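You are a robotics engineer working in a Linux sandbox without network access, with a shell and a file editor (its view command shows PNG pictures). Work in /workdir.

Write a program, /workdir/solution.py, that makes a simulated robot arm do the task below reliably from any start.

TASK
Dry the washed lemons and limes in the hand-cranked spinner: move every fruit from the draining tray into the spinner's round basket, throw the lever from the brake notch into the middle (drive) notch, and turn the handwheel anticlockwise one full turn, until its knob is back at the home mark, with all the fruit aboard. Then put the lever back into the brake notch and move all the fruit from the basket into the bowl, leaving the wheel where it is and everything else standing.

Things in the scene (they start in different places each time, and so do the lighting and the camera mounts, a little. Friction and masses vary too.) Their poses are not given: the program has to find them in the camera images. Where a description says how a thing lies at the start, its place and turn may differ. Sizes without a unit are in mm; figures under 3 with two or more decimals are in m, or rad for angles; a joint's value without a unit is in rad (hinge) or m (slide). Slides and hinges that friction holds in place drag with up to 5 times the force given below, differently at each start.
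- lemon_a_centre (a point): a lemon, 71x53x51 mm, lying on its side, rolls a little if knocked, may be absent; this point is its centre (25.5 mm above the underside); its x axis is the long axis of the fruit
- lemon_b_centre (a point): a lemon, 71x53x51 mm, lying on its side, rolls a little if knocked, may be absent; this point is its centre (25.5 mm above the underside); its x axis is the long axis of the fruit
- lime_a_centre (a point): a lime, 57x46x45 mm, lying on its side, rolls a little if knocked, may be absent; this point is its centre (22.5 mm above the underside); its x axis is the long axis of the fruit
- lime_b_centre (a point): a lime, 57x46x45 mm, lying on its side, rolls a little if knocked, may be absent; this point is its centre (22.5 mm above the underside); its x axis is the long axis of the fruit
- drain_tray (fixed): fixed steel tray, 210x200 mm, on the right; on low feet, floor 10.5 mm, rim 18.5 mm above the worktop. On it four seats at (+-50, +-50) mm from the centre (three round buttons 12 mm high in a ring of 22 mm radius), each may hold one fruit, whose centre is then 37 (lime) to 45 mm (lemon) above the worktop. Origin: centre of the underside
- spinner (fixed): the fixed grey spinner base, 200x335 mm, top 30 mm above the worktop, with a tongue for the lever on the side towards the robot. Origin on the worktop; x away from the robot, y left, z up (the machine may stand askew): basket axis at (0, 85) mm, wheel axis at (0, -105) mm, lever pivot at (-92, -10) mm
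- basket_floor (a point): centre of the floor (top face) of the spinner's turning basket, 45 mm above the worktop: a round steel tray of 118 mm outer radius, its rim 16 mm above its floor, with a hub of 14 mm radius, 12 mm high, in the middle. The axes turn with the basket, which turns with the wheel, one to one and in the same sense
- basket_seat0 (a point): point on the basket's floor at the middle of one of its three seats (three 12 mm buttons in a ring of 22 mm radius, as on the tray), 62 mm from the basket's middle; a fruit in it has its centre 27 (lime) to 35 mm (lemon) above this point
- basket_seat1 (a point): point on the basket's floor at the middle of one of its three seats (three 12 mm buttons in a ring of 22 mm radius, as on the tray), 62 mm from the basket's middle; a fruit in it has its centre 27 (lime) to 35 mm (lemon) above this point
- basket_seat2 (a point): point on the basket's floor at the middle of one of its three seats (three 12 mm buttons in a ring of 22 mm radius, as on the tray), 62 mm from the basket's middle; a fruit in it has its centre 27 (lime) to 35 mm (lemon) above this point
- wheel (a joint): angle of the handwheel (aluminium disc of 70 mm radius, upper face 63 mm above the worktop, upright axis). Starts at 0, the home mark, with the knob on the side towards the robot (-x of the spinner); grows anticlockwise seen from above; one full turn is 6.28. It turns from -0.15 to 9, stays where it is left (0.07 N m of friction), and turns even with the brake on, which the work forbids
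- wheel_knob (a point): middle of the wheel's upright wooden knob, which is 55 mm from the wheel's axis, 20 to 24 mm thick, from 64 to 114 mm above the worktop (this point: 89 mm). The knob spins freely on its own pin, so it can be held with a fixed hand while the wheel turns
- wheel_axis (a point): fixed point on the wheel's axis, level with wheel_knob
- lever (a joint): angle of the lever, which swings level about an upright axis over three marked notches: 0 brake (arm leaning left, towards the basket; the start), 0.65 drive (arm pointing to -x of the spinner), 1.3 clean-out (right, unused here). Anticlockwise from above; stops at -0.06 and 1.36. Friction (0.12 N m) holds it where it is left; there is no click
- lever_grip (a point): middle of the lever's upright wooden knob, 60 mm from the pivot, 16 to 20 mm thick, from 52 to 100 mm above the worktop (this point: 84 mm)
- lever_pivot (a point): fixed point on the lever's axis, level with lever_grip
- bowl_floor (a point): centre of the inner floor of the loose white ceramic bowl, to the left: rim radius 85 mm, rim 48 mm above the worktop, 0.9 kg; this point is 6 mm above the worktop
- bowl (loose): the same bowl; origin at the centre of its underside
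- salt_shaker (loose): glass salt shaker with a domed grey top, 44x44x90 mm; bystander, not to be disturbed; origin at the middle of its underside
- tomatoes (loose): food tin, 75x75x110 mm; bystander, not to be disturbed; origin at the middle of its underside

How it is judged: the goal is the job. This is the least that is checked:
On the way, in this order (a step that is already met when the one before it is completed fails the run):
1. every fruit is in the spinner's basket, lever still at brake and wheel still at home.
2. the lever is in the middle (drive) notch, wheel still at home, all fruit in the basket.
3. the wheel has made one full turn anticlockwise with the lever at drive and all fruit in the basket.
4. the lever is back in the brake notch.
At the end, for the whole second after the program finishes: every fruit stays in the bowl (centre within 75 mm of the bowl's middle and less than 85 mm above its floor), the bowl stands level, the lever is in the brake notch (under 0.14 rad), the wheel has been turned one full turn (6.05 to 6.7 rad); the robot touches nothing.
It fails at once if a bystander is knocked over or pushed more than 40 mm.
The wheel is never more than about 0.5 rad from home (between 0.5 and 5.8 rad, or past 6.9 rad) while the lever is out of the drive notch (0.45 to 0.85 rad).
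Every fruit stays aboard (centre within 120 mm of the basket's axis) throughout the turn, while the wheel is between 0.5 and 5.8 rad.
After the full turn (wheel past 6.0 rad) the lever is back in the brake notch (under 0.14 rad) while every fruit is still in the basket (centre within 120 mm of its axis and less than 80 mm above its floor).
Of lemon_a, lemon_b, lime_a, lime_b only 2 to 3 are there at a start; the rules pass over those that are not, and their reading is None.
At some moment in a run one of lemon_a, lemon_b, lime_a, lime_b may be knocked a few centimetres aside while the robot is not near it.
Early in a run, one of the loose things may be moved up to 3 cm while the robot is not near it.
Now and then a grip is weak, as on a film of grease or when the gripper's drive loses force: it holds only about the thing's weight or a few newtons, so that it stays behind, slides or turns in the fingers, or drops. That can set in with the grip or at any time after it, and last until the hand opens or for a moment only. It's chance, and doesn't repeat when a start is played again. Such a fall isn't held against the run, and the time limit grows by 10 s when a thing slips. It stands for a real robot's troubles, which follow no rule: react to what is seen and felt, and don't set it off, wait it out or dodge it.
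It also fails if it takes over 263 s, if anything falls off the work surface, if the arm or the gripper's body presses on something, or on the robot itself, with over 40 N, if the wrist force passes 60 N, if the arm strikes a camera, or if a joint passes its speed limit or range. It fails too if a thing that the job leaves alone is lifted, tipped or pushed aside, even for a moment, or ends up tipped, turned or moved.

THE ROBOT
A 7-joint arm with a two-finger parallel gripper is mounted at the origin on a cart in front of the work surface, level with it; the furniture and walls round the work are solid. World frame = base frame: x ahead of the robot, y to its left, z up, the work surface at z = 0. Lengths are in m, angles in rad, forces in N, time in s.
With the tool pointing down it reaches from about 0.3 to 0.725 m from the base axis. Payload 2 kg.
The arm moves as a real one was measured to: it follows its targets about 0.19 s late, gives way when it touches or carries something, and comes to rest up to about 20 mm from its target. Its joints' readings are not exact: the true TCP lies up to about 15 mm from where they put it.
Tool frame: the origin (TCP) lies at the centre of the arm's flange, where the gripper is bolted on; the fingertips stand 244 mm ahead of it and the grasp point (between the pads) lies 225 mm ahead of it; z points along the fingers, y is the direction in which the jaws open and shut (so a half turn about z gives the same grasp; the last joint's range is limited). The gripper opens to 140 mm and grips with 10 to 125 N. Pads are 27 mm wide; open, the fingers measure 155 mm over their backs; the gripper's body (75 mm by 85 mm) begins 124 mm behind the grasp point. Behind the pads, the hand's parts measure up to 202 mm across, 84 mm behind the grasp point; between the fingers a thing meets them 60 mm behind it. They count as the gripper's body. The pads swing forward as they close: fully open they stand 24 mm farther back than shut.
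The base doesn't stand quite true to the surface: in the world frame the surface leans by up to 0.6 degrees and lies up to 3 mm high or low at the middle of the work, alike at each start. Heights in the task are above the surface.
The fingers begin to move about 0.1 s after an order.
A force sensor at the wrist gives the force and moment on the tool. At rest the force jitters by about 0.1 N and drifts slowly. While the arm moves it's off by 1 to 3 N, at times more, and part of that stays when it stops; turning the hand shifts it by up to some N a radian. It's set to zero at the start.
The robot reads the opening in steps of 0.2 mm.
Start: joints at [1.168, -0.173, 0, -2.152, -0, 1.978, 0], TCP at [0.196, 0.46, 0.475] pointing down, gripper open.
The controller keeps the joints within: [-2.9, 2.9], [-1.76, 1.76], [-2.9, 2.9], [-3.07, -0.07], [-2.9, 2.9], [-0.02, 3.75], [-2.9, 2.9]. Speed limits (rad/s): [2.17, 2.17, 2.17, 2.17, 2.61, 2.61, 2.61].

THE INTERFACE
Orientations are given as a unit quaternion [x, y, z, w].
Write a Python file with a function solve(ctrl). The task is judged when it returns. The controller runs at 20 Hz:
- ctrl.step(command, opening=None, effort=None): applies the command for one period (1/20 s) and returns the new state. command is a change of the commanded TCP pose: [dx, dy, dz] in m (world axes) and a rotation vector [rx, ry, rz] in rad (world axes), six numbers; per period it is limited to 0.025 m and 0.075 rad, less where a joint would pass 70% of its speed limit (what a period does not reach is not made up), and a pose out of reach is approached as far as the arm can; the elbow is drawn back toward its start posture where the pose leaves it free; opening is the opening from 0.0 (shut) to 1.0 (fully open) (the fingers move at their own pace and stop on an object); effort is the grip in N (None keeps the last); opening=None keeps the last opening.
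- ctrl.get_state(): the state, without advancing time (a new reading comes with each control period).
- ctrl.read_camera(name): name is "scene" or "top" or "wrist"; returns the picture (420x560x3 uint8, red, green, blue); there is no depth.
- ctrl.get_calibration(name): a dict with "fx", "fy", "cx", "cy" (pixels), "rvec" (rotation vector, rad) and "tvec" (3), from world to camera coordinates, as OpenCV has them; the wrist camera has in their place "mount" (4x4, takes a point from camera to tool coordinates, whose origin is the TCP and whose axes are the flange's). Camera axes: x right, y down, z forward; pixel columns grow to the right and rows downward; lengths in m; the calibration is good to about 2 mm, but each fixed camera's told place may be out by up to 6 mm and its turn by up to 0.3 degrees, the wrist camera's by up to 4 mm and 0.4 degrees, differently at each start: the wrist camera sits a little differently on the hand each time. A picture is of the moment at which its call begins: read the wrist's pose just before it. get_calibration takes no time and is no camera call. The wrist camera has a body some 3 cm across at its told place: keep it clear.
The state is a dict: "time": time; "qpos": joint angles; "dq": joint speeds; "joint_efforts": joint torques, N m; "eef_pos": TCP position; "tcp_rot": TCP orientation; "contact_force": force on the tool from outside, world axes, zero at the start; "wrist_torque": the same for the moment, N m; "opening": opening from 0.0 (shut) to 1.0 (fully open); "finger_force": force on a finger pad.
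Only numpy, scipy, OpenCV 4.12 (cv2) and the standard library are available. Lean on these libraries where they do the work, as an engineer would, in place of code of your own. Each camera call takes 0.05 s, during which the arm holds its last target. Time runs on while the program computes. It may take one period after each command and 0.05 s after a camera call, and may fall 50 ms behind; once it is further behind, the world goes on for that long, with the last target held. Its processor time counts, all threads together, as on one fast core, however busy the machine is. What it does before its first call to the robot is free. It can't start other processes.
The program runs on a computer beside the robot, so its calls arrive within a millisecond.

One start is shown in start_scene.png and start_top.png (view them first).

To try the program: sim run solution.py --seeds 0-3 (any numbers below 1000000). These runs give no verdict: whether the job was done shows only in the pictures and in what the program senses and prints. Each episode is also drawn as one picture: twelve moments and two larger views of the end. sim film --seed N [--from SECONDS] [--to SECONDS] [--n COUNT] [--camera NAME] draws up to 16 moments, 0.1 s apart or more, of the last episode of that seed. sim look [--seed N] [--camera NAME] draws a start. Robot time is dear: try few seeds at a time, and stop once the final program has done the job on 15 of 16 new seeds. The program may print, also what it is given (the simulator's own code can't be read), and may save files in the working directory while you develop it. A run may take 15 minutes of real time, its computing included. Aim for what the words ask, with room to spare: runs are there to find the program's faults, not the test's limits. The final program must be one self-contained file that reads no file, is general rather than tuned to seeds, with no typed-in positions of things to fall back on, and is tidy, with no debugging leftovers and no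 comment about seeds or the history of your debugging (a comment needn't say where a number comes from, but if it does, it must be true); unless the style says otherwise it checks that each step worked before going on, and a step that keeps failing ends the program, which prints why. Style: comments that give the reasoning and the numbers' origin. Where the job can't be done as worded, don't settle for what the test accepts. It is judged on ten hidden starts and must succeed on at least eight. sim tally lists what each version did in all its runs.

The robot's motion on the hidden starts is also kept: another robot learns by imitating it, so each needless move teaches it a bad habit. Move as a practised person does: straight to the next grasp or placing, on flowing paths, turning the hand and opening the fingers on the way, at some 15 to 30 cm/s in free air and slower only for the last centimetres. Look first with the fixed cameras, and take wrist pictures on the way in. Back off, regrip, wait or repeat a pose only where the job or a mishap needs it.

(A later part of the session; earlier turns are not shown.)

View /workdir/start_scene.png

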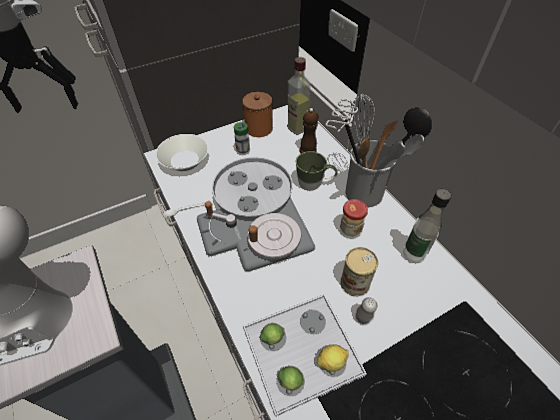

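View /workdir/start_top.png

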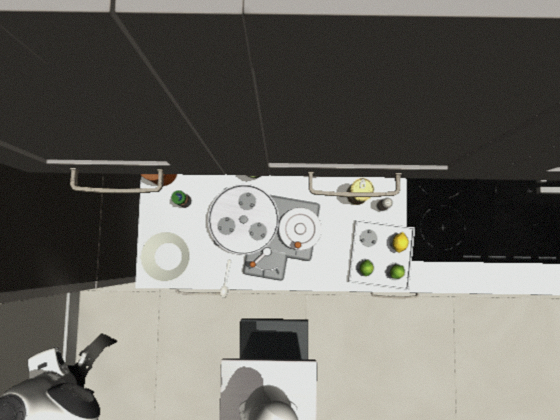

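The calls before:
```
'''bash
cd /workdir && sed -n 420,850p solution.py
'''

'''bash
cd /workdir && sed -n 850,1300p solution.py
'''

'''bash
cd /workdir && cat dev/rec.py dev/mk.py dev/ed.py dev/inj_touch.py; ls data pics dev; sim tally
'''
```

```text
            corners = [(-half, outer, tip), (-half, inner, tip), (half, inner, tip),
                       (half, inner, tip - 0.045)][::-side]
            edges += [line(a, b, 10) for a, b in zip(corners, corners[1:])]
        return shifted(join(edges), state)


def spinner_markings():
    """Edges that do not turn, all measured by fitting them to whole runs' wrist
    pictures: wheel, lever's cap, basket's inner rim and hub, then the light arc
    and the three dark notches on the tongue."""
    scale = LEVER_PIVOT + 0.031 * UP
    edges = [circle(WHEEL_CENTRE - 0.0005 * UP, 0.0692, 32, bright_inside=True),
             circle(LEVER_PIVOT + 0.0575 * UP, 0.0123, 10, bright_inside=True),
             circle(BASKET_AXIS + 0.0152 * UP, 0.114, 40),
             circle(BASKET_AXIS + 0.008 * UP, 0.0146, 8),
             arc(scale, 0.0608, np.pi + np.linspace(-0.6, 0.6, 8)),
             arc(scale, 0.0633, np.pi + np.linspace(-0.6, 0.6, 8), bright_inside=True)]
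    for bearing in np.pi + DRIVE * np.array([-1, 0, 1]):
        inner, outer = scale + 0.067 * unit(bearing), scale + 0.084 * unit(bearing)
        side = 0.0039 * unit(bearing + np.pi / 2)
        edges += [line(inner - side, outer - side, 3), line(outer + side, inner + side, 3)]
    return join(edges)


class Spinner(Thing):
    """State: origin, yaw, lean about x and y, and the angle of wheel and basket."""

    MARKINGS = spinner_markings()
    SEATS = join([circle(SEAT_RING * unit(a), 0.0302, 20) for a in SEAT_BEARINGS])  # dark discs

    def __init__(self, belief):
        # The task allows the worktop 3 mm of height and 0.01 rad of lean.
        super().__init__(belief, np.zeros(7), [0.01, 0.01, 0.002, 0.05, 0.006, 0.006, 0.002])
        self.lever = BRAKE
        self.locked = False

    @property
    def yaw(self):
        return self.state[3]

    def to_world(self, points, state=None):
        state = self.state if state is None else state
        lean = cv2.Rodrigues(np.array([state[4], state[5], 0.0]))[0]
        return points @ (lean @ turned(state[3])).T + state[:3]

    def outline(self, state, view):
        seats = shifted(self.SEATS @ turned(state[6]).T, BASKET_AXIS)
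        points, tangents = join([seats, self.MARKINGS])
        return np.array([self.to_world(points, state), tangents @ turned(state[3]).T])

    def basket_points(self, radius, bearings):
        """Points on the basket's floor, which turn with the wheel."""
        return self.to_world(BASKET_AXIS + radius * unit(self.angle(WHEEL) + bearings))

    def holds(self, point):
        """A fruit that lies against the rim has its centre under 95 mm from the axis."""
        return apart(point, self.to_world(BASKET_AXIS)) < 0.105

    def angle(self, knob):
        return self.state[6] if knob is WHEEL else self.lever

    def set_angle(self, knob, angle):
        if knob is WHEEL:
            self.put([angle], first=6)
        else:
            self.lever = angle

    def knob_point(self, knob, angle, height):
        return self.to_world(np.append(knob.pivot, height) + knob.arm * unit(knob.zero + angle))

    def follow(self, view):
        """Update from a wrist picture, if enough of the machine is in it."""
        view = view.without_colour()
        self.loosen([0.01], first=6)  # a fruit that is set down can turn the basket a little
        if self.share_in(view) < (0.15 if self.locked else 0.3):
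            return
        start = self.state
        if not self.locked:
            steps = np.linspace(-0.03, 0.03, 25)
            start[:3] += self.best_shift([view], grid(steps, steps))[1]
        self.locked = self.fit(view, start, (4, 2) if self.locked else (6, 3, 2), least=0.12)
        if not self.locked:
            self.belief.loosen(self.belief.JOINTS, [0.002] * 7)  # do not cling to a bad fit

    def read_knob(self, knob, view):
        """Find the angle near the present one at which the knob covers the most
        wood in the picture. Says whether it was seen. Views from aside are left
        out: they scatter by 0.07 rad, those from above by 0.02."""
        middle = self.knob_point(knob, self.angle(knob), knob.top)
        if apart(middle, view.origin) > 0.55 * (view.origin[2] - middle[2]):
            return False
        angles = self.angle(knob) + np.arange(-0.8, 0.8, 0.01)
        body = np.vstack([circle(z * UP, r * knob.radius, 8)[0] for r in (0.5, 1.0)
                          for z in np.linspace(knob.bottom + 0.008, knob.top - knob.radius, 4)])
        points = self.knob_point(knob, angles, 0.0)[:, None] + body
        pixels = view.project(view.corrected(points, self.belief.joint_errors))
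        clear = view.clear.astype(np.float32)
        wood = cv2.blur(view.mask(WOOD_HUES).astype(np.float32), (9, 9))
        score = sample((2 * wood - 1) * clear, pixels).mean(axis=1)
        best = score.argmax()
        if sample(clear, pixels[best][None]).mean() < 0.9 or score[best] < 0.15:
            return False
        self.set_angle(knob, angles[best])
        return True

    def surface(self):
        """Points on the parts that a finger could land on."""
        parts = [circle(BASKET_AXIS + BASKET_RIM * UP, BASKET_RADIUS - 0.002, 120)[0],
                 circle(BASKET_AXIS + 0.012 * UP, 0.014, 12)[0],
                 grid(np.linspace(-0.1, 0.1, 21), np.linspace(-0.1675, 0.1675, 34), [BASE_TOP]),
                 grid(np.linspace(-0.178, -0.1, 9), np.linspace(-0.08, 0.06, 15), [BASE_TOP]),
                 circle(LEVER_PIVOT + 0.058 * UP, 0.012, 10)[0]]
        parts += [circle(WHEEL_CENTRE, r, 60)[0] for r in (WHEEL_RADIUS, 0.055, 0.04)]
        knobs = [circle(self.knob_point(k, self.angle(k), k.top), k.radius, 12)[0] for k in (WHEEL, LEVER)]
        return np.vstack([self.to_world(np.vstack(parts))] + knobs)


class Bowl(Thing):
    """White on white, but its wall is darker than its rim and its floor."""

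    edge_noise = 3.0  # faint edges, often next to those of shadows
    EDGES = join([circle(BOWL_RIM[1] * UP, BOWL_RIM[0], 36),
                  circle(BOWL_FLOOR[1] * UP, BOWL_FLOOR[0], 28, bright_inside=True)])

    def __init__(self, belief):
        super().__init__(belief, np.zeros(3), [0.01, 0.01, 0.004])

    def outline(self, state, view):
        return shifted(self.EDGES, state)

    def holds(self, point):
        """Three fruit side by side lie up to 45 mm from the middle."""
        return apart(point, self.state) < 0.065

    def follow(self, view):
        """Update from a wrist picture. The search is wide, as the bowl is loose."""
        view = view.without_colour()
        if self.share_in(view) > 0.5:
            steps = np.linspace(-0.048, 0.048, 33)
            score, shift = self.best_shift([view], grid(steps, steps))
            if score > 0.2:
                self.loosen(np.abs(shift[:2]) + 0.001)
                self.fit(view, self.state + shift, (4, 2), least=0.35)

    def surface(self):
        rings = np.linspace(BOWL_FLOOR, BOWL_RIM, 9)
        return np.vstack([circle(self.state + z * UP, r, 60)[0] for r, z in rings])


class Bystander(Thing):
    """An upright cylinder that is darker than the worktop."""

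    def __init__(self, radius, height, near):
        super().__init__(Belief(), near, [0.01] * 3)
        self.radius, self.height = radius, height

    def outline(self, state, view):
        away = np.arctan2(*(state - view.origin)[1::-1])
        left, up = self.radius * unit(away + np.pi / 2), self.height * UP
        half = np.linspace(-1.3, 1.3, 10) + away
        return join([line(state - left, state - left + up, 8), arc(state + up, self.radius, half),
                     line(state + left + up, state + left, 8), arc(state, self.radius, half + np.pi)])

    def surface(self):
        return circle(self.state + self.height * UP, self.radius, 30)[0]


Sighting = namedtuple("Sighting", "pixel yaw")


def sight_fruit(view, kind):
    """Round patches of a fruit's hue and size within the arm's reach. Wherever a
    fruit lies, its centre is 55 +- 35 mm high: near enough to judge its size."""
    mask = cv2.morphologyEx(view.mask(kind.hues) & view.clear, cv2.MORPH_CLOSE, np.ones((3, 3)))
    depth = cv2.distanceTransform(mask, cv2.DIST_L2, 5)
    sightings = []
    for _ in range(8):
        # Peaks of the distance to the border tell touching fruit apart.
        _, radius, _, peak = cv2.minMaxLoc(depth)
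        if radius < 4:
            break
        cv2.circle(depth, peak, round(1.6 * radius), 0, -1)
        patch = cv2.circle(np.zeros_like(mask), peak, round(1.55 * radius), 1, -1) & mask
        pixels = cv2.findNonZero(patch)[:, 0]
        pixel = pixels.mean(axis=0)
        point = view.at_height(pixel, 0.055)
        size = radius / (kind.radius * view.scale(point))
        if 0.68 < size < 1.4 and REACH[0] < np.hypot(*point[:2]) < REACH[1] + 0.02:
            long_axis = np.linalg.eigh(np.cov(pixels.T))[1][:, 1]
            along = view.at_height(pixel + long_axis, 0.055) - point
            sightings.append(Sighting(pixel, np.arctan2(along[1], along[0])))
    return sightings


class Fruit(Thing):
    """A level ellipsoid. State: centre, bearing of the long axis, relative size."""

    channel = "chroma"
    edge_noise = 3.0  # a fruit is only roughly an ellipsoid
    RING = circle(np.zeros(3), 1.0, 36, bright_inside=True)

    def __init__(self, belief, kind, position, yaw):
        super().__init__(belief, [*position, yaw, 1.0], [0.01, 0.01, 0.004, 0.3, kind.roundness])
        self.kind = kind
        self.seen_at = -np.inf
        self.lost = False

    def move_to(self, position, yaw, doubt):
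        self.put([*position, yaw])
        self.loosen([doubt, doubt, doubt, 0.5, self.kind.roundness / 2])
        self.lost = False

    def shape(self, state):
        """Matrix that takes the unit sphere to the fruit."""
        return state[4] * turned(state[3]) * [self.kind.half_length, self.kind.radius, self.kind.radius]

    def outline(self, state, view):
        shape = self.shape(state)
        eye = np.linalg.solve(shape, view.origin - state[:3])
        distance = np.linalg.norm(eye)
        x, y, z = eye / distance
        # Two axes square to the line of sight, which always comes from above.
        across = np.array([[z, 0, -x], [-x * y, x * x + z * z, -y * z]]) / np.hypot(x, z)
        ring = self.RING[..., :2] @ across
        ring[0] = ring[0] * np.sqrt(1 - distance ** -2) + eye / distance ** 2
        points, tangents = ring @ shape.T
        return np.array([points + state[:3], tangents / self.kind.radius])

    def follow(self, view, sighting):
        """Update from a picture. A fruit that has moved may lie at another height."""
        start = self.state
        start[:3] = view.at_height(sighting.pixel, start[2])
        start[3] += wrap(sighting.yaw - start[3], np.pi)
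        if self.share_in(view, start) < 0.75:
            return False
        jump, covariance = apart(start, self.state), self.belief.covariance.copy()
        # Before the first wrist picture, 25 mm can be the cameras' errors alone.
        moved = jump > (0.012 if np.isfinite(self.seen_at) else 0.025)
        height_doubt = min(0.3 * jump, 0.03) if moved else 0.0003
        self.loosen([0.0003 + jump / 2] * 2 + [height_doubt, 0.3, self.kind.roundness / 8])
        if self.fit(view, start, (9, 4, 2) if moved else (5, 2), least=0.5):
            return True
        self.belief.covariance = covariance
        return False

    def surface(self):
        """Points on the upper half."""
        dome = np.vstack([circle(np.sin(a) * UP, np.cos(a), 20)[0] for a in (0, 0.5, 0.9, 1.3)])
        return dome @ self.shape(self.state).T + self.position


def worktop_grid(step):
    """Places in front of the robot that the arm can reach."""
    points = grid(np.arange(REACH[0], REACH[1], step), np.arange(-REACH[1], REACH[1], step))
    return points[np.hypot(points[:, 0], points[:, 1]) < REACH[1]]


def find_spinner(belief, top):
    places = worktop_grid(0.006)
    places = places[np.abs(places[:, 1]) < 0.22]  # tray and bowl stand on its two sides
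    trial, found = Spinner(Belief()), []
    for yaw in np.arange(-0.48, 0.5, 0.08):
        score, place = trial.best_shift([top], places, np.array([0, 0, 0, yaw, 0, 0, 0]))
        found.append((score, *place, yaw))
    trial.put(max(found)[1:])
    if not trial.fit(top, reaches=(3, 2)):
        raise Failure("the spinner is not to be seen")
    # The fit shares the camera's own error, so its small covariance is not kept.
    spinner = Spinner(belief)
    spinner.put([*trial.state[:2], 0.0, trial.yaw])
    return spinner


def find_bowl(belief, top, scene, spinner):
    places = worktop_grid(0.005)
    places = places[places[:, 1] > spinner.to_world(BASKET_AXIS)[1] + BASKET_RADIUS]
    bowl = Bowl(belief)
    score, place = bowl.best_shift([top, scene], places)
    if score < 0.15:
        raise Failure("the bowl is not to be seen")
    bowl.put(place)
    return bowl


def find_fruit(belief, top, scene):
    """Fruit on the tray. Both cameras must put it in the same place at the
    tray's height, which rules out the tin's yellow lid and the green crockery."""
    fruit = []
    for kind in (LEMON, LIME):
        height = TRAY_FLOOR + kind.seated
        others = [scene.at_height(sighting.pixel, height) for sighting in sight_fruit(scene, kind)]
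        for sighting in sight_fruit(top, kind):
            point = top.at_height(sighting.pixel, height)
            if any(apart(point, other) < 0.028 for other in others):
                fruit.append(Fruit(belief, kind, point, sighting.yaw))
    if not 2 <= len(fruit) <= 3:
        raise Failure(f"{len(fruit)} fruit seen on the tray instead of two or three")
    return fruit


def find_bystanders(top, scene, spinner):
    """The tin and the salt shaker, searched for behind the wheel and the tray.
    The shaker's outline is that of its body, without the dome."""
    behind = spinner.to_world(WHEEL_CENTRE * [1, 1, 0]) + (0.1, -0.15, 0.0)
    shifts = grid(np.arange(-0.1, 0.13, 0.004), np.arange(-0.22, 0.22, 0.004))
    tin, salt = Bystander(0.0375, 0.110, behind), Bystander(0.020, 0.080, behind)
    # The cupboards may hide either from above; the shaker needs both views to be
    # told from its shadow.
    tin.put(behind + tin.best_shift([scene], shifts)[1])
    salt.put(behind + salt.best_shift([scene, scene, top], shifts)[1])
    return tin, salt


# ---- The arm -----------------------------------------------------------------
class Stroke:
    """A move from rest to rest, with smooth ramps up to and down from its speed."""

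    RAMP = 0.6

    def __init__(self, start, way_time):
        """way_time is the way divided by the top speed."""
        self.start, self.way_time = start, max(way_time, 0.2)
        self.end = start + self.way_time + self.RAMP

    def done(self, time):
        """Share of the way covered."""
        def run_up(t):
            u = np.clip(t / self.RAMP, 0, 1)
            return self.RAMP * (u ** 3 - u ** 4 / 2) + max(t - self.RAMP, 0)

        t = time - self.start
        return (run_up(t) - run_up(t - self.way_time)) / self.way_time


class Arm:
    """Makes the fingertips follow a target pose despite friction and load."""

    JOINT_STEP = 0.6 * PERIOD * np.array([2.17] * 4 + [2.61] * 3)  # under the controller's 70 %
    # Stiffness and friction are from a model fitted to recorded moves. The friction
    # (N m) is 80 % of the fitted one, so that making up for it does not overshoot.
    JOINT_STIFFNESS = np.diag([40.0, 30, 50, 25, 35, 25, 10])
    TOOL_STIFFNESS = np.diag([320.0] * 3 + [13.0] * 3)
    FRICTION = np.array([0.45, 0.9, 0.45, 0.55, 0.7, 0.55, 0.36])
    GAIN, TRIM_RATE = 0.5, 0.7  # half of what makes that model ring at 2 Hz
    PUSH_RATE = 4.0  # a held knob damps the arm, which allows this faster integrator

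    def __init__(self, ctrl, belief):
        self.ctrl, self.belief = ctrl, belief
        self.joint_errors = belief.joint_errors
        self.take(ctrl.get_state())
        self.sent = self.state["eef_pos"], Rotation.from_quat(self.state["tcp_rot"])
        self.target, self.expected, self.velocity = self.pose, self.pose[:3], np.zeros(3)
        self.pending = deque([self.expected] * 3, maxlen=3)
        self.trim, self.feedback, self.heading = np.zeros(3), np.zeros(3), np.zeros(7)
        self.push, self.push_along = 0.0, np.zeros(3)
        self.gap_order, self.effort = STROKE, None

    def take(self, state):
        """Work out the true pose. New joint errors are blended in, to avoid jolts."""
        self.state = state
        self.joint_errors += 0.3 * (self.belief.joint_errors - self.joint_errors)
        rotation, origin, self.jacobian = flange(state["qpos"] + self.joint_errors)
        self.pose = np.append(origin + rotation @ TIP, np.arctan2(rotation[1, 0], rotation[0, 0]))
        self.reading_shift = state["eef_pos"] - origin
        self.reading_turn = Rotation.from_quat(state["tcp_rot"]) * Rotation.from_matrix(rotation.T)

    @property
    def time(self):
        return self.ctrl.get_state()["time"]

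    @property
    def gap(self):
        return self.state["opening"] * STROKE

    @property
    def force(self):
        return self.state["contact_force"]

    def send(self, move):
        """Command the target, which has just changed by move."""
        # Lean into each joint's friction, the way that joint was last asked to turn.
        jacobian, inverse = self.jacobian, np.linalg.pinv(self.jacobian)
        self.heading = np.clip(self.heading + inverse @ [*move[:3], 0, 0, move[3]] / 0.004, -1, 1)
        stiffness = self.JOINT_STIFFNESS + jacobian.T @ self.TOOL_STIFFNESS @ jacobian
        lean = jacobian @ np.linalg.solve(stiffness, self.FRICTION * self.heading)

        upright = Rotation.from_euler("xz", [np.pi, self.target[3]])
        position = self.target[:3] - upright.apply(TIP) + self.reading_shift + self.feedback + lean[:3]
        turn = Rotation.from_rotvec(lean[3:]) * self.reading_turn * upright * self.sent[1].inv()
        # The controller would drop what it cannot reach in a period, so the step
        # is shortened here and the rest follows in the next.
        command = np.append(position - self.sent[0], turn.as_rotvec())
        command /= max(1.0, np.linalg.norm(command[:3]) / 0.0245, np.linalg.norm(command[3:]) / 0.073,
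                       np.max(np.abs(inverse @ command) / self.JOINT_STEP))
        self.sent = self.sent[0] + command[:3], Rotation.from_rotvec(command[3:]) * self.sent[1]
        self.take(self.ctrl.step(command, self.gap_order / STROKE, self.effort))

    def step(self, target=None, along=None):
        """One period towards target. along is the only direction in which a held
        knob lets the hand move; across it the arm is left to give way."""
        previous, before = self.target, self.state["time"]
        if target is not None:
            self.target = target
        self.send(self.target - previous)
        periods = max(1, round((self.state["time"] - before) / PERIOD))
        elapsed = periods * PERIOD
        self.velocity = (self.target - previous)[:3] / elapsed

        # The measured lag is two periods' delay, then a third of the rest per
        # period. Only what the arm misses beyond that is fed back.
        for held in [previous] * (periods - 1) + [self.target]:
            self.pending.append(held[:3])
            self.expected = self.expected + (self.pending[0] - self.expected) / 3
        miss = self.expected - self.pose[:3]
        if along is None:
            self.trim = np.clip(self.trim + self.TRIM_RATE * elapsed * miss, -0.015, 0.015)
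            self.push *= 0.5  # unwinds as the fingers open, so the hand does not spring on
        else:
            miss, self.push_along = along * (along @ miss), along
            self.push = np.clip(self.push + self.PUSH_RATE * elapsed * (along @ miss), -0.045, 0.045)
        self.feedback = self.trim + self.GAIN * miss + self.push * self.push_along

    def wait(self, seconds):
        for _ in range(round(seconds / PERIOD)):
            self.step()

    def settle(self, tolerance, seconds):
        """Let the arm catch up with its target."""
        for _ in range(round(seconds / PERIOD)):
            if np.linalg.norm((self.target - self.pose)[:3]) < tolerance:
                return
```

```text
                return
            self.step()

    def brake(self):
        velocity = np.append(self.velocity, 0.0)
        for share in (0.8, 0.6, 0.4, 0.2):
            self.step(self.target + share * PERIOD * velocity)

    def stop_descent(self):
        """After a touch: take back the lead that the target has over the hand."""
        self.target = np.array([*self.target[:2], max(self.target[2], self.pose[2] + 0.001), self.target[3]])
        self.expected = self.target[:3]
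        self.pending.extend([self.expected] * 3)
        self.feedback, self.heading = self.trim, np.zeros(7)
        self.step()

    def grip(self, effort):
        """Close until the fingers stand still; returns the gap."""
        self.gap_order, self.effort = 0.0, effort
        self.wait(0.15)  # the fingers start 0.1 s late
        for _ in range(25):
            before = self.gap
            self.step()
            if abs(before - self.gap) < 0.0005:
                break
        return self.gap

    def release(self, gap):
        self.gap_order = gap
        self.wait(0.25)


# ---- Where the fingers fit ---------------------------------------------------
def in_hand_frame(points, place, yaw):
    """Distances from the hand's middle along the pads and across them, and heights."""
    local = (points - [place[0], place[1], 0.0]) @ turned(yaw)
    return np.abs(local[:, 0]), np.abs(local[:, 1]), local[:, 2]


def finger_room(points, pose, gap):
    """Least distance between the points and the fingers as they come down to
    pose and close. Some 45 mm above the tips the fingers widen to the knuckles."""
    along, across, z = in_hand_frame(points, pose, pose[3])
    height = z - pose[2]
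    outside = gap / 2 + np.interp(height, [0.045, 0.07], [PAD_THICKNESS, KNUCKLE])
    return np.max([along - PAD_HALF_WIDTH, across - outside, -2 * height], axis=0).min(initial=1.0)


def near(points, place):
    return points[apart(points, place) < 0.1]


def plan_grasp(fruit, obstacles, yaw_now):
    """(pose, gap) for taking a fruit: across its waist if there is room, and with
    little turning. The costs only rank these wishes: 8 mm of room comes first."""
    kind, obstacles, options = fruit.kind, near(obstacles, fruit.state), []
    # A lemon pops out if it is gripped far off its waist; a lime is nearly round.
    skews, skew_cost = ((0, 0.3, -0.3, 0.55, -0.55), 25) if kind is LEMON else (np.arange(-4, 5) * 0.39, 9)
    for skew in skews:
        width = 2 * np.hypot(kind.half_length * np.sin(skew), kind.radius * np.cos(skew))
        yaw = yaw_now + wrap(fruit.state[3] + skew - yaw_now, np.pi)
        if abs(yaw) > MAX_YAW:
            yaw -= np.copysign(np.pi, yaw)
        for slack, depth, cost in ((APPROACH_SLACK, kind.depth, 0), (0.016, kind.depth, 4), (0.016, 0.005, 9)):
            pose = np.append(fruit.position - depth * UP, yaw)
            cramp = max(0.0, 0.008 - finger_room(obstacles, pose, width + slack))
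            cost += 2000 * cramp + skew_cost * abs(skew) + 4 * abs(yaw - yaw_now)
            options.append((cost, pose, width + slack))
    return min(options, key=lambda option: option[0])[1:]


def plan_release(kind, hold, spots, obstacles):
    """Index of the best of the spots (resting centre, yaw, cost) and the pose at
    which to let go there: as low as the fruit and the opening fingers allow."""
    options = []
    for index, (centre, yaw, cost) in enumerate(spots):
        along, across, z = in_hand_frame(near(obstacles, centre), centre, yaw)
        inside = 1 - (along / kind.half_length) ** 2 - (across / kind.radius) ** 2
        resting = np.max((z + kind.radius * np.sqrt(np.abs(inside)))[inside > 0], initial=centre[2])
        under = (along < PAD_HALF_WIDTH + 0.004) & (across > kind.radius - 0.004) \
            & (across < kind.radius + RELEASE_SLACK / 2 + PAD_THICKNESS + 0.003)
        tips = np.max(z[under] + 0.002, initial=resting - hold.depth)
        pose = np.append(centre - hold.along * unit(yaw), yaw)
        pose[2] = tips
        options.append((cost + 1000 * (tips + hold.depth - centre[2]), index, pose))
    return min(options, key=lambda option: option[0])[1:]


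# ---- The job -----------------------------------------------------------------
# Where the held fruit's centre is: along the pads and above the fingertips.
Hold = namedtuple("Hold", "fruit along depth width")


class Job:
    def __init__(self, ctrl):
        self.ctrl, self.belief = ctrl, Belief()
        self.calibration = {name: ctrl.get_calibration(name) for name in ("top", "scene", "wrist")}
        top, scene = self.fixed_view("top"), self.fixed_view("scene")
        self.mount = self.calibrate_wrist()
        self.spinner = find_spinner(self.belief, top)
        self.bowl = find_bowl(self.belief, top, scene, self.spinner)
        self.fruit = find_fruit(self.belief, top, scene)
        self.tin, self.salt = find_bystanders(top, scene, self.spinner)
        self.arm = Arm(ctrl, self.belief)
        self.hold = None
        self.bumps = []  # where a fingertip may have landed on something unknown
        self.looked_at = -np.inf

    # -- Looking --
    def fixed_view(self, name):
        calibration = self.calibration[name]
        rotation = cv2.Rodrigues(calibration["rvec"])[0].T
        return View(self.ctrl.read_camera(name), calibration, rotation, -rotation @ calibration["tvec"])

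    def calibrate_wrist(self):
        mount = np.array(self.calibration["wrist"]["mount"])
        view = View(self.ctrl.read_camera("wrist"), self.calibration["wrist"], mount[:3, :3], mount[:3, 3])
        fingertips = Fingertips()
        if fingertips.fit(view, reaches=(9, 4, 2)):  # otherwise the told mount will do
            mount[:3, 3] -= fingertips.state
        return mount

    def wrist_view(self):
        state = self.ctrl.get_state()
        view = WristView(self.ctrl.read_camera("wrist"), self.calibration["wrist"], self.mount,
                         state, self.belief.joint_errors)
        if self.hold:
            view.hide(view.from_tool(TIP + box((-0.042, 0.042), (-0.028, 0.028), (-self.hold.depth,))))
        self.looked_at = state["time"]
        return view

    def lying_fruit(self):
        return [fruit for fruit in self.fruit if not (self.hold and fruit is self.hold.fruit)]

    def match_fruit(self, view):
        """Pairs (fruit, sighting). A fruit is looked for within 10 cm of its last
        place, which covers a knock; a lost one anywhere, among the patches left over."""
        pairs = []
        for kind in (LEMON, LIME):
            known = [fruit for fruit in self.lying_fruit() if fruit.kind is kind]
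            sightings = sight_fruit(view, kind) if known else []
            if sightings:
                ways = np.array([[apart(view.at_height(s.pixel, fruit.state[2]), fruit.state)
                                  for s in sightings] for fruit in known])
                lost = np.array([[fruit.lost] for fruit in known])
                costs = np.where(lost, 0.03 + 0.01 * ways, np.where(ways < 0.1, ways, 1.0))
                pairs += [(known[i], sightings[j]) for i, j in zip(*linear_sum_assignment(costs))
                          if costs[i, j] < 1.0]
        return pairs

    def look(self, subject=None):
        """Update the spinner and the fruit from a wrist picture, and the subject if
        that is the bowl or a knob. Says whether that knob was seen."""
        view = self.wrist_view()
        # The joints' errors are nearly constant; this lets the filter follow the rest.
        self.belief.loosen(self.belief.JOINTS, [0.0002] * 7)
        self.spinner.follow(view)
        for fruit, sighting in self.match_fruit(view):
            if fruit.follow(view, sighting):
                fruit.seen_at, fruit.lost = self.looked_at, False
        for fruit in self.lying_fruit():
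            points = fruit.surface()
            if fruit.seen_at < self.looked_at and view.shows(points).all():
                fruit.lost |= sample(view.coloured, view.project(points)[None]).mean() < 0.1
        if subject is self.bowl:
            self.bowl.follow(view)
        return isinstance(subject, Knob) and self.spinner.read_knob(subject, view)

    def survey(self, name):
        """Check the fruit with a fixed camera. It is too coarse to improve on the
        wrist's estimates, so only a clear change of place is taken over, and only
        if a whole fruit's outline fits there."""
        view = self.fixed_view(name)
        view.hide(np.vstack([self.tin.surface(), self.tin.surface() * [1, 1, 0]]))
        for fruit, sighting in self.match_fruit(view):
            point = view.at_height(sighting.pixel, 0.055 if fruit.lost else fruit.state[2])
            if (fruit.lost or apart(point, fruit.state) > 0.04) \
                    and Fruit(Belief(), fruit.kind, point, sighting.yaw).fit(view, reaches=(3, 2), least=0.65):
                fruit.move_to(point, sighting.yaw, 0.025)

    def search(self, fruit):
        """Find a lost fruit: from here if possible, else from high above the
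        spinner, the bowl and the tray's side, which also unblocks the fixed cameras."""
        middle = self.spinner.to_world(LEVER_PIVOT)
        lookouts = [np.array([middle[0], y, 0.25, 0.0]) for y in (middle[1], self.bowl.state[1], middle[1] - 0.3)]
        lookouts.sort(key=lambda pose: -apart(pose, self.arm.pose))
        while True:
            self.look()
            for name in ("top", "scene"):
                if fruit.lost:
                    self.survey(name)
            if not fruit.lost:
                return
            if not lookouts:
                raise Failure(f"a {fruit.kind.name} is nowhere to be seen")
            lookout = lookouts.pop()
            self.travel(lambda: (lookout, None), interrupt=lambda: not fruit.lost)

    def obstacles(self, but):
        things = [self.spinner, self.bowl, self.tin, self.salt, *(f for f in self.fruit if f is not but)]
        return np.vstack([thing.surface() for thing in things] + self.bumps)

    # -- Moving --
    def travel(self, plan, subject=None, interrupt=lambda: False, touch=FIRM_TOUCH):
        """Go to the (pose, gap) that plan() gives, asking it again after every
        picture. Ends early when interrupt() says so, or when the descent meets
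        something; in its last 20 mm a force of touch is enough for that. Returns
        how far above its goal the hand stopped, or None if it was interrupted."""
        arm = self.arm
        start, now = arm.target, arm.time
        aim, gap = plan()
        way = apart(start, aim)
        height = CARRY_HEIGHT if self.hold else CRUISE_HEIGHT
        height = max(aim[2], start[2] if way < 0.008 and abs(aim[3] - start[3]) < 0.3 else height)
        rising = height - start[2] > 0.02
        # The overlaps round the corners, and still leave the first and the last
        # 45 mm of height upright: that takes the fingers past the fruit's tops.
        cross = Stroke(now + 0.35 * rising, max(way / CRUISE_SPEED, abs(aim[3] - start[3]) / TURN_SPEED))
        rise = Stroke(now, (height - start[2]) / LIFT_SPEED) if rising else cross
        descent = Stroke(max(cross.end - 0.5, rise.end - 0.2 if rising else now), (height - aim[2]) / LIFT_SPEED)
        end = descent.end if height > aim[2] else max(cross.end, rise.end)
        eased, goal = aim, aim
        forces = deque(maxlen=8)
        while now < end:
            if now - self.looked_at > PICTURE_INTERVAL - 0.01 and now < end - 0.3:
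                self.look(subject)
                aim, gap = plan()
            if interrupt():
                arm.brake()
                return None
            if gap is not None and (not rising or now > cross.start + 0.25):
                arm.gap_order = gap
            # Two filters in a row blend corrections in without a jolt.
            eased = eased + np.clip(0.45 * (aim - eased), [-0.01] * 3 + [-0.05], [0.01] * 3 + [0.05])
            goal = goal + 0.45 * (eased - goal)
            due = arm.time + PERIOD
            target = start + (goal - start) * cross.done(due)
            target[2] = start[2] + (height - start[2]) * rise.done(due) + (goal[2] - height) * descent.done(due)
            arm.step(target)
            now = arm.time
            # The sensor's offset wanders, so a touch is a rise over its recent past.
            forces.append(arm.force[2])
            limit = touch if arm.pose[2] < aim[2] + 0.02 else FIRM_TOUCH
            if now > descent.start + 0.3 and forces[-1] - np.median(forces) > limit:
                arm.stop_descent()
                return arm.pose[2] - aim[2]
        arm.step(aim)
        arm.settle(0.003, 0.3)
        return arm.pose[2] - aim[2]

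    def back_off(self, subject=None):
        """Straight up, for a fresh view of what lies below."""
        pose = np.array([*self.arm.target[:2], CRUISE_HEIGHT, self.arm.target[3]])
        self.travel(lambda: (pose, None), subject)

    # -- Fruit --
    def pick(self, fruit, vessel):
        """Take a fruit that is to go into vessel. Says whether it is in the hand."""
        arm, began = self.arm, self.arm.time
        yaw = arm.target[3]

        def closing_in():
            return arm.velocity[2] < -0.02 and arm.pose[2] < fruit.state[2] + 0.07

        def plan():
            nonlocal yaw
            pose, gap = plan_grasp(fruit, self.obstacles(fruit), yaw)
            if closing_in():
                pose[3] = yaw  # too low to turn any more
            yaw = pose[3]
            return pose, gap

        def interrupt():
            """Never come down on a fruit that has not been seen, or is rolling."""
            fruit.lost |= closing_in() and fruit.seen_at < began
            astray = apart(arm.target, fruit.state) > 0.018 or abs(arm.target[3] - yaw) > 0.35
            return fruit.lost or (closing_in() and astray) or vessel.holds(fruit.state)

        short = self.travel(plan, vessel, interrupt)
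        if short is None:
            return False
        if arm.pose[2] > fruit.state[2] - 0.001 and short > 0.003:
            print(f"a finger landed on something beside a {fruit.kind.name}")
            aside = (arm.gap + PAD_THICKNESS) / 2 * unit(arm.pose[3] + np.pi / 2)
            self.bumps += [arm.pose[:3] + aside, arm.pose[:3] - aside]
            self.back_off()
            return False
        open_gap = arm.gap_order
        width = arm.grip(FRUIT_GRIP)
        if not 1.5 * fruit.kind.radius < width < 2.3 * fruit.kind.half_length:
            print(f"missed a {fruit.kind.name}")
            arm.release(open_gap)
            self.back_off()
            return False
        offset = fruit.position - arm.pose[:3]
        self.hold, self.bumps = Hold(fruit, offset @ unit(arm.pose[3]), offset[2], width), []
        return True

    def spots(self, vessel, kind):
        """Places for a fruit: (its centre at rest, yaw of the hand, cost in mm of fall)."""
        if vessel is self.spinner:
            # The seats, from the tray's side on; the floor between them if a
            # knocked fruit is in the way.
            seats = vessel.basket_points(SEAT_RING, SEAT_BEARINGS[::-1]) + kind.seated * UP
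            floor = vessel.basket_points(0.078, SEAT_BEARINGS + np.pi / 3) + kind.radius * UP
            places = list(zip([*seats, *floor], (0, 1, 2, 20, 20, 20)))
        else:
            # Three fruit of 53 mm touch on a ring of 31 mm.
            ring = vessel.position + 0.031 * unit(SEAT_BEARINGS) + (BOWL_FLOOR[1] + kind.radius) * UP
            places = [(point, 0) for point in ring]
        return [(centre, self.spinner.yaw + turn, cost + 10 * abs(turn))
                for centre, cost in places for turn in (0.0, 0.5, -0.5, 1.0, -1.0)]

    def place(self, vessel):
        arm, hold, fruit = self.arm, self.hold, self.hold.fruit
        chosen = None

        def plan():
            nonlocal chosen
            spots = self.spots(vessel, fruit.kind)
            if chosen is not None:
                # Change the choice only for a real gain, and not on the way down.
                centre, yaw, cost = spots[chosen]
                spots[chosen] = centre, yaw, cost - (1000 if arm.velocity[2] < -0.02 else 8)
            chosen, pose = plan_release(fruit.kind, hold, spots, self.obstacles(fruit))
            return pose, None

        def dropped():
            return arm.gap < 1.3 * fruit.kind.radius

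        for _ in range(TRIES):
            short = self.travel(plan, vessel, dropped, SOFT_TOUCH)
            arrived = short is not None and not dropped()
            if not arrived or short < 0.035:  # another fruit may hold it up by that much
                break
            print(f"something is in the way of the {fruit.kind.name}")
            self.bumps.append(arm.pose[:3])
            self.back_off(vessel)
            chosen = None
        else:
            raise Failure(f"there is no place to set the {fruit.kind.name} down")
        self.hold, self.bumps = None, []
        if arrived:
            centre = arm.pose[:3] + hold.along * unit(arm.pose[3]) + hold.depth * UP
            fruit.move_to(centre, arm.pose[3], 0.004)
            arm.release(arm.gap + RELEASE_SLACK)
        else:
            print(f"a {fruit.kind.name} slipped from the fingers")
            arm.release(hold.width + APPROACH_SLACK)
            self.watch_fall(fruit)

    def watch_fall(self, fruit):
        """Follow a dropped fruit until it lies still, or has failed to show twice."""
        fruit.lost = True
        self.look()
        for _ in range(12):
            before, was_lost = fruit.position, fruit.lost
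            self.arm.wait(0.15)
            self.look()
            if was_lost == fruit.lost and apart(before, fruit.state) < 0.003:
                return

    def strays(self, vessel):
        return [fruit for fruit in self.fruit if fruit.lost or not vessel.holds(fruit.state)]

    def gather(self, vessel):
        """Bring every fruit into the basket or the bowl, nearest first."""
        for _ in range(TRIES * len(self.fruit)):
            strays = self.strays(vessel)
            if not strays:
                return
            fruit = min(strays, key=lambda f: (not f.lost, apart(f.state, self.arm.pose)))
            if fruit.lost:
                self.search(fruit)
            elif np.hypot(*fruit.state[:2]) > REACH[1]:
                raise Failure(f"a {fruit.kind.name} has rolled out of reach")
            elif self.pick(fruit, vessel):
                self.place(vessel)
        if self.strays(vessel):
            raise Failure("a fruit keeps getting away")

    # -- Lever and wheel --
    def knob_pose(self, knob, angle):
        """The pads face the way the knob goes at the end of its path, so where it
        stops does not depend on friction: the hand turns with the lever, and
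        keeps the bearing of the home mark at the wheel, whose knob spins."""
        yaw = self.spinner.yaw + (angle - DRIVE if knob is LEVER else 0.0)
        return np.append(self.spinner.knob_point(knob, angle, knob.top - KNOB_DEPTH), yaw)

    def swing(self, knob, goal):
        """Lead the held knob round its axis; False if it left the fingers or jammed."""
        arm, spinner = self.arm, self.spinner
        start, width = spinner.angle(knob), arm.gap
        stroke = Stroke(arm.time, abs(goal - start) / (CRANK_SPEED / knob.arm if knob is WHEEL else TURN_SPEED))
        axis = spinner.to_world(np.append(knob.pivot, knob.top - KNOB_DEPTH))
        # A stiff knob bends the arm; the push gets 2 s more to make that up.
        while arm.time < stroke.end + 2.0:
            angle = spinner.angle(knob)
            arm.step(self.knob_pose(knob, start + (goal - start) * stroke.done(arm.time + PERIOD)),
                     along=unit(spinner.yaw + knob.zero + angle + np.pi / 2))
            if abs(arm.gap - width) > 0.005 or np.linalg.norm(arm.force) > 35:
                arm.brake()
                return False
            x, y = (arm.pose[:3] - axis)[:2]
            spinner.set_angle(knob, angle + wrap(np.arctan2(y, x) - spinner.yaw - knob.zero - angle))
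            if arm.time > stroke.end - 0.1 and abs(spinner.angle(knob) - goal) < 0.02:
                break
        return True

    def set_knob(self, knob, goal, vessel):
        """Bring the lever or the wheel to goal, with all the fruit in vessel."""
        arm, spinner = self.arm, self.spinner
        gap = 2 * knob.radius + APPROACH_SLACK
        for _ in range(TRIES):
            self.gather(vessel)
            short = self.travel(lambda: (self.knob_pose(knob, spinner.angle(knob)), gap), knob,
                                interrupt=lambda: self.strays(vessel))
            self.survey("scene")  # it sees the basket, which the hand hides from the wrist camera
            if short is None or self.strays(vessel):
                continue
            if short > KNOB_DEPTH / 2:
                print(f"a finger landed on the {knob.name}'s knob")
                self.back_off(knob)
                continue
            held = abs(arm.grip(KNOB_GRIP) - 2 * knob.radius) < 0.006 and self.swing(knob, goal)
            arm.release(gap)
            if not (held and self.look(knob)):
                print(f"lost the {knob.name}'s knob")
                self.back_off(knob)
                if not self.look(knob):
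                    continue
            # 0.08 rad is under 5 mm at the knob, and well inside a notch.
            if abs(spinner.angle(knob) - goal) < 0.08:
                return
        raise Failure(f"the {knob.name} does not get to {goal:.2f} rad")

    def keep_wheel(self, angle, vessel):
        """A falling fruit can nudge the basket, and the wheel with it."""
        if abs(self.spinner.angle(WHEEL) - angle) > 0.14:
            print("the wheel has been nudged off its mark")
            self.set_knob(WHEEL, angle, vessel)

    def run(self):
        basket = self.spinner
        self.gather(basket)
        self.keep_wheel(0.0, basket)
        self.set_knob(LEVER, DRIVE, basket)
        self.set_knob(WHEEL, FULL_TURN, basket)
        self.set_knob(LEVER, BRAKE, basket)
        for _ in range(TRIES):
            self.gather(self.bowl)
```

```text
import pickle, os, time as _t, traceback, builtins
_solve=solve
def solve(ctrl):
    L={'steps':[],'pics':[],'ev':[],'looks':[],'cal':{c:ctrl.get_calibration(c) for c in('top','scene','wrist')}}
    J=[None];inj={}
    class C:
        def __getattr__(s,n): return getattr(ctrl,n)
        def step(s,c,o=None,e=None):
            j=J[0]
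            if INJECT: o=inject(j,o)
            st=ctrl.step(c,o,e)
            L['steps'].append((st,j.arm.target.copy(),np.r_[j.arm.feedback,j.arm.push],o,np.array(c),j.arm.joint_errors.copy()))
            if inj.get('fake'): st=dict(st,opening=0.0)
            return st
        def read_camera(s,n):
            st=ctrl.get_state();im=ctrl.read_camera(n);L['pics'].append((n,st,im));return im
    def inject(j,o):
        return o
    def ev(*a):
        m='%.2f '%ctrl.get_state()['time']+' '.join(str(x) for x in a);L['ev'].append(m);return m
    globals()['print']=lambda *a:builtins.print(ev('!!',*a))
    f=lambda v:np.array2string(np.asarray(v,float)*1e3,precision=1,suppress_small=True,max_line_width=200)
    def wrapm(cls,name,after):
        o=getattr(cls,name)
        def w(s,*a,**k):
            if cls is Job:J[0]=s
            r=o(s,*a,**k);after(s,a,r);return r
        setattr(cls,name,w)
    def snap(s,a,r):
        L['looks'].append(dict(pic=len(L['pics'])-1,t=s.looked_at,sp=s.spinner.state.copy(),lever=s.spinner.lever,bowl=s.bowl.state.copy(),hold=s.hold and s.fruit.index(s.hold.fruit),fruit=[(x.kind.name,x.state.copy(),x.seen_at==s.looked_at,x.lost) for x in s.fruit],mount=s.mount,r=r,dq=s.belief.joint_errors,locked=s.spinner.locked))
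    wrapm(Job,'look',snap)
    wrapm(Job,'travel',lambda s,a,r:ev('travel',r if r is None else round(r*1e3,1),'pose',f(s.arm.pose),'err',f(s.arm.pose-s.arm.target),'F',s.arm.force.round(1)))
    wrapm(Job,'pick',lambda s,a,r:ev('pick',a[0].kind.name,r,f(a[0].state),s.hold and f(s.hold[1:]),'F',s.arm.force.round(1)))
    wrapm(Job,'place',lambda s,a,r:ev('placed; wheel %.3f'%s.spinner.state[6]))
    wrapm(Job,'search',lambda s,a,r:ev('searched',f(a[0].state)))
    wrapm(Job,'swing',lambda s,a,r:ev('swing',a[0].name,r,'%.3f'%s.spinner.angle(a[0]),'gap %.1f'%(s.arm.gap*1e3),'F',s.arm.force.round(1),'trim',f(s.arm.feedback)))
    wrapm(Job,'set_knob',lambda s,a,r:ev('set',a[0].name,'%.3f'%s.spinner.angle(a[0])))
    if INJECT: exec(open('/workdir/dev/inj_%s.py'%INJECT).read(),dict(globals(),**locals()),inj); inject=inj.get('inject',inject)
    try: _solve(C())
    except Exception: builtins.print(traceback.format_exc())
    ctrl.step(np.zeros(6))
    L['end']={n:ctrl.read_camera(n) for n in('top','scene','wrist')}
    k=len([x for x in os.listdir('/workdir/data') if x.startswith('run')]);
    while True:
        try: fh=open('/workdir/data/run_%d.pkl'%k,'xb');break
        except FileExistsError: k+=1
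    P=L.pop('pics');L['n']=(len(P)+59)//60
    for i in range(L['n']): pickle.dump(P[i*60:i*60+60],open('/workdir/data/pic_%d_%d.pkl'%(k,i),'wb'))
    pickle.dump(L,fh);fh.close();open('/workdir/data/ev_%d.txt'%k,'w').write('\n'.join(L['ev'])+'\n');builtins.print('log',k)
"""Build dev/run.py = solution.py + recorder (optionally with injected mishaps)."""
import sys
s=open('/workdir/solution.py').read()
s+='\n\nINJECT=%r\n'%(sys.argv[1] if len(sys.argv)>1 else '')+open('/workdir/dev/rec.py').read()
open('/workdir/dev/run.py','w').write(s)
class Ed:
    def __init__(s,f): s.f=f;s.s=open(f).read()
    def cut(s,a,b,new):
        i=s.s.index(a);j=s.s.index(b,i);s.s=s.s[:i]+new+s.s[j:]
    def rep(s,a,b):
        assert s.s.count(a)==1,(s.s.count(a),a);s.s=s.s.replace(a,b)
    def save(s): open(s.f,'w').write(s.s)
def _mk(Job=Job,np=np,ev=ev,BASKET_AXIS=BASKET_AXIS):
    o=Job.run
    def run(s):
        o(s);a=s.arm;a.gap_order=0
        for p in (s.spinner.basket_points(.062,np.array(np.pi/3)),s.spinner.to_world(np.array([-.16,-.13,0]))):
            s.travel(lambda:(np.r_[p[:2],p[2]+.012,0],None));a.wait(.3);f0=a.force[2]
            for i in range(60):
                a.step(a.target-[0,0,.0005,0])
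                if a.force[2]-f0>2:break
            ev('TOUCH tip minus surface mm',round((a.pose[2]-.002-p[2])*1e3,1));s.back_off()
    Job.run=run
_mk()
data:
ev_0.txt
ev_1.txt
id_0.npy
id_1.npy
id_11.npy
id_13.npy
id_2.npy
old
osc
par.npy
pic_0_0.pkl
pic_0_1.pkl
pic_0_2.pkl
pic_1_0.pkl
pic_1_1.pkl
pic_1_2.pkl
pic_1_3.pkl
probe_0.pkl
run_0.pkl
run_1.pkl
start_0.pkl
start_1.pkl
start_10.pkl
start_11.pkl
start_12.pkl
start_13.pkl
start_14.pkl
start_15.pkl
start_2.pkl
start_3.pkl
start_4.pkl
start_5.pkl
start_6.pkl
start_7.pkl
start_8.pkl
start_9.pkl

dev:
ba.py
ba2.py
c.py
ed.py
f.py
grab.py
idn.py
inj_touch.py
ld.py
mdl.py
mdl2.py
mk.py
mont.py
p1.py
p2.py
part1.py
pl.py
probe.py
rec.py
rect.py
replay.py
run.py
solution_v1.py
t1.py
t2.py
ts.py
tune.py
tune2.py
v.py
v2.py
v3.py

pics:
f.png
film_17_0.png
film_18_0.png
film_21_1.png
film_21_2.png
film_21_3.png
film_25_4.png
film_25_5.png
film_25_6.png
film_25_7.png
film_27_6.png
film_27_7.png
look_1.png
look_2.png
look_3.png
look_4.png
look_5.png
look_6.png
m_scene0.png
m_scene1.png
m_scene2.png
m_scene3.png
m_top0.png
m_top1.png
m_top2.png
m_top3.png
part_0_7.png
r0.png
r1.png
r2.png
r3.png
s.png
w0.png
w1.png
w2.png
z.png
z11.png
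z27.png
version 1, dev/grab.py: 16 runs, on seeds 0-15; peak wrist force 0 N, highest fall 0 mm, largest shift of a thing to be left alone 0 mm
version 2, dev/probe.py: 1 runs, on seeds 0; peak wrist force 2 N, highest fall 0 mm, largest shift of a thing to be left alone 0 mm
version 3, dev/run.py: 1 runs, on seeds 0; peak wrist force 23 N, highest fall 9 mm, largest shift of a thing to be left alone 0 mm
version 4, dev/run.py: 3 runs, on seeds 1-3; peak wrist force 25 N, highest fall 9 mm, largest shift of a thing to be left alone 0 mm
version 5, dev/run.py: 4 runs, on seeds 4-7; peak wrist force 30 N, highest fall 96 mm, largest shift of a thing to be left alone 0 mm
version 6, dev/run.py: 2 runs, on seeds 6-7; peak wrist force 45 N, highest fall 63 mm, largest shift of a thing to be left alone 0 mm
The program as it stands hasn't run.
```

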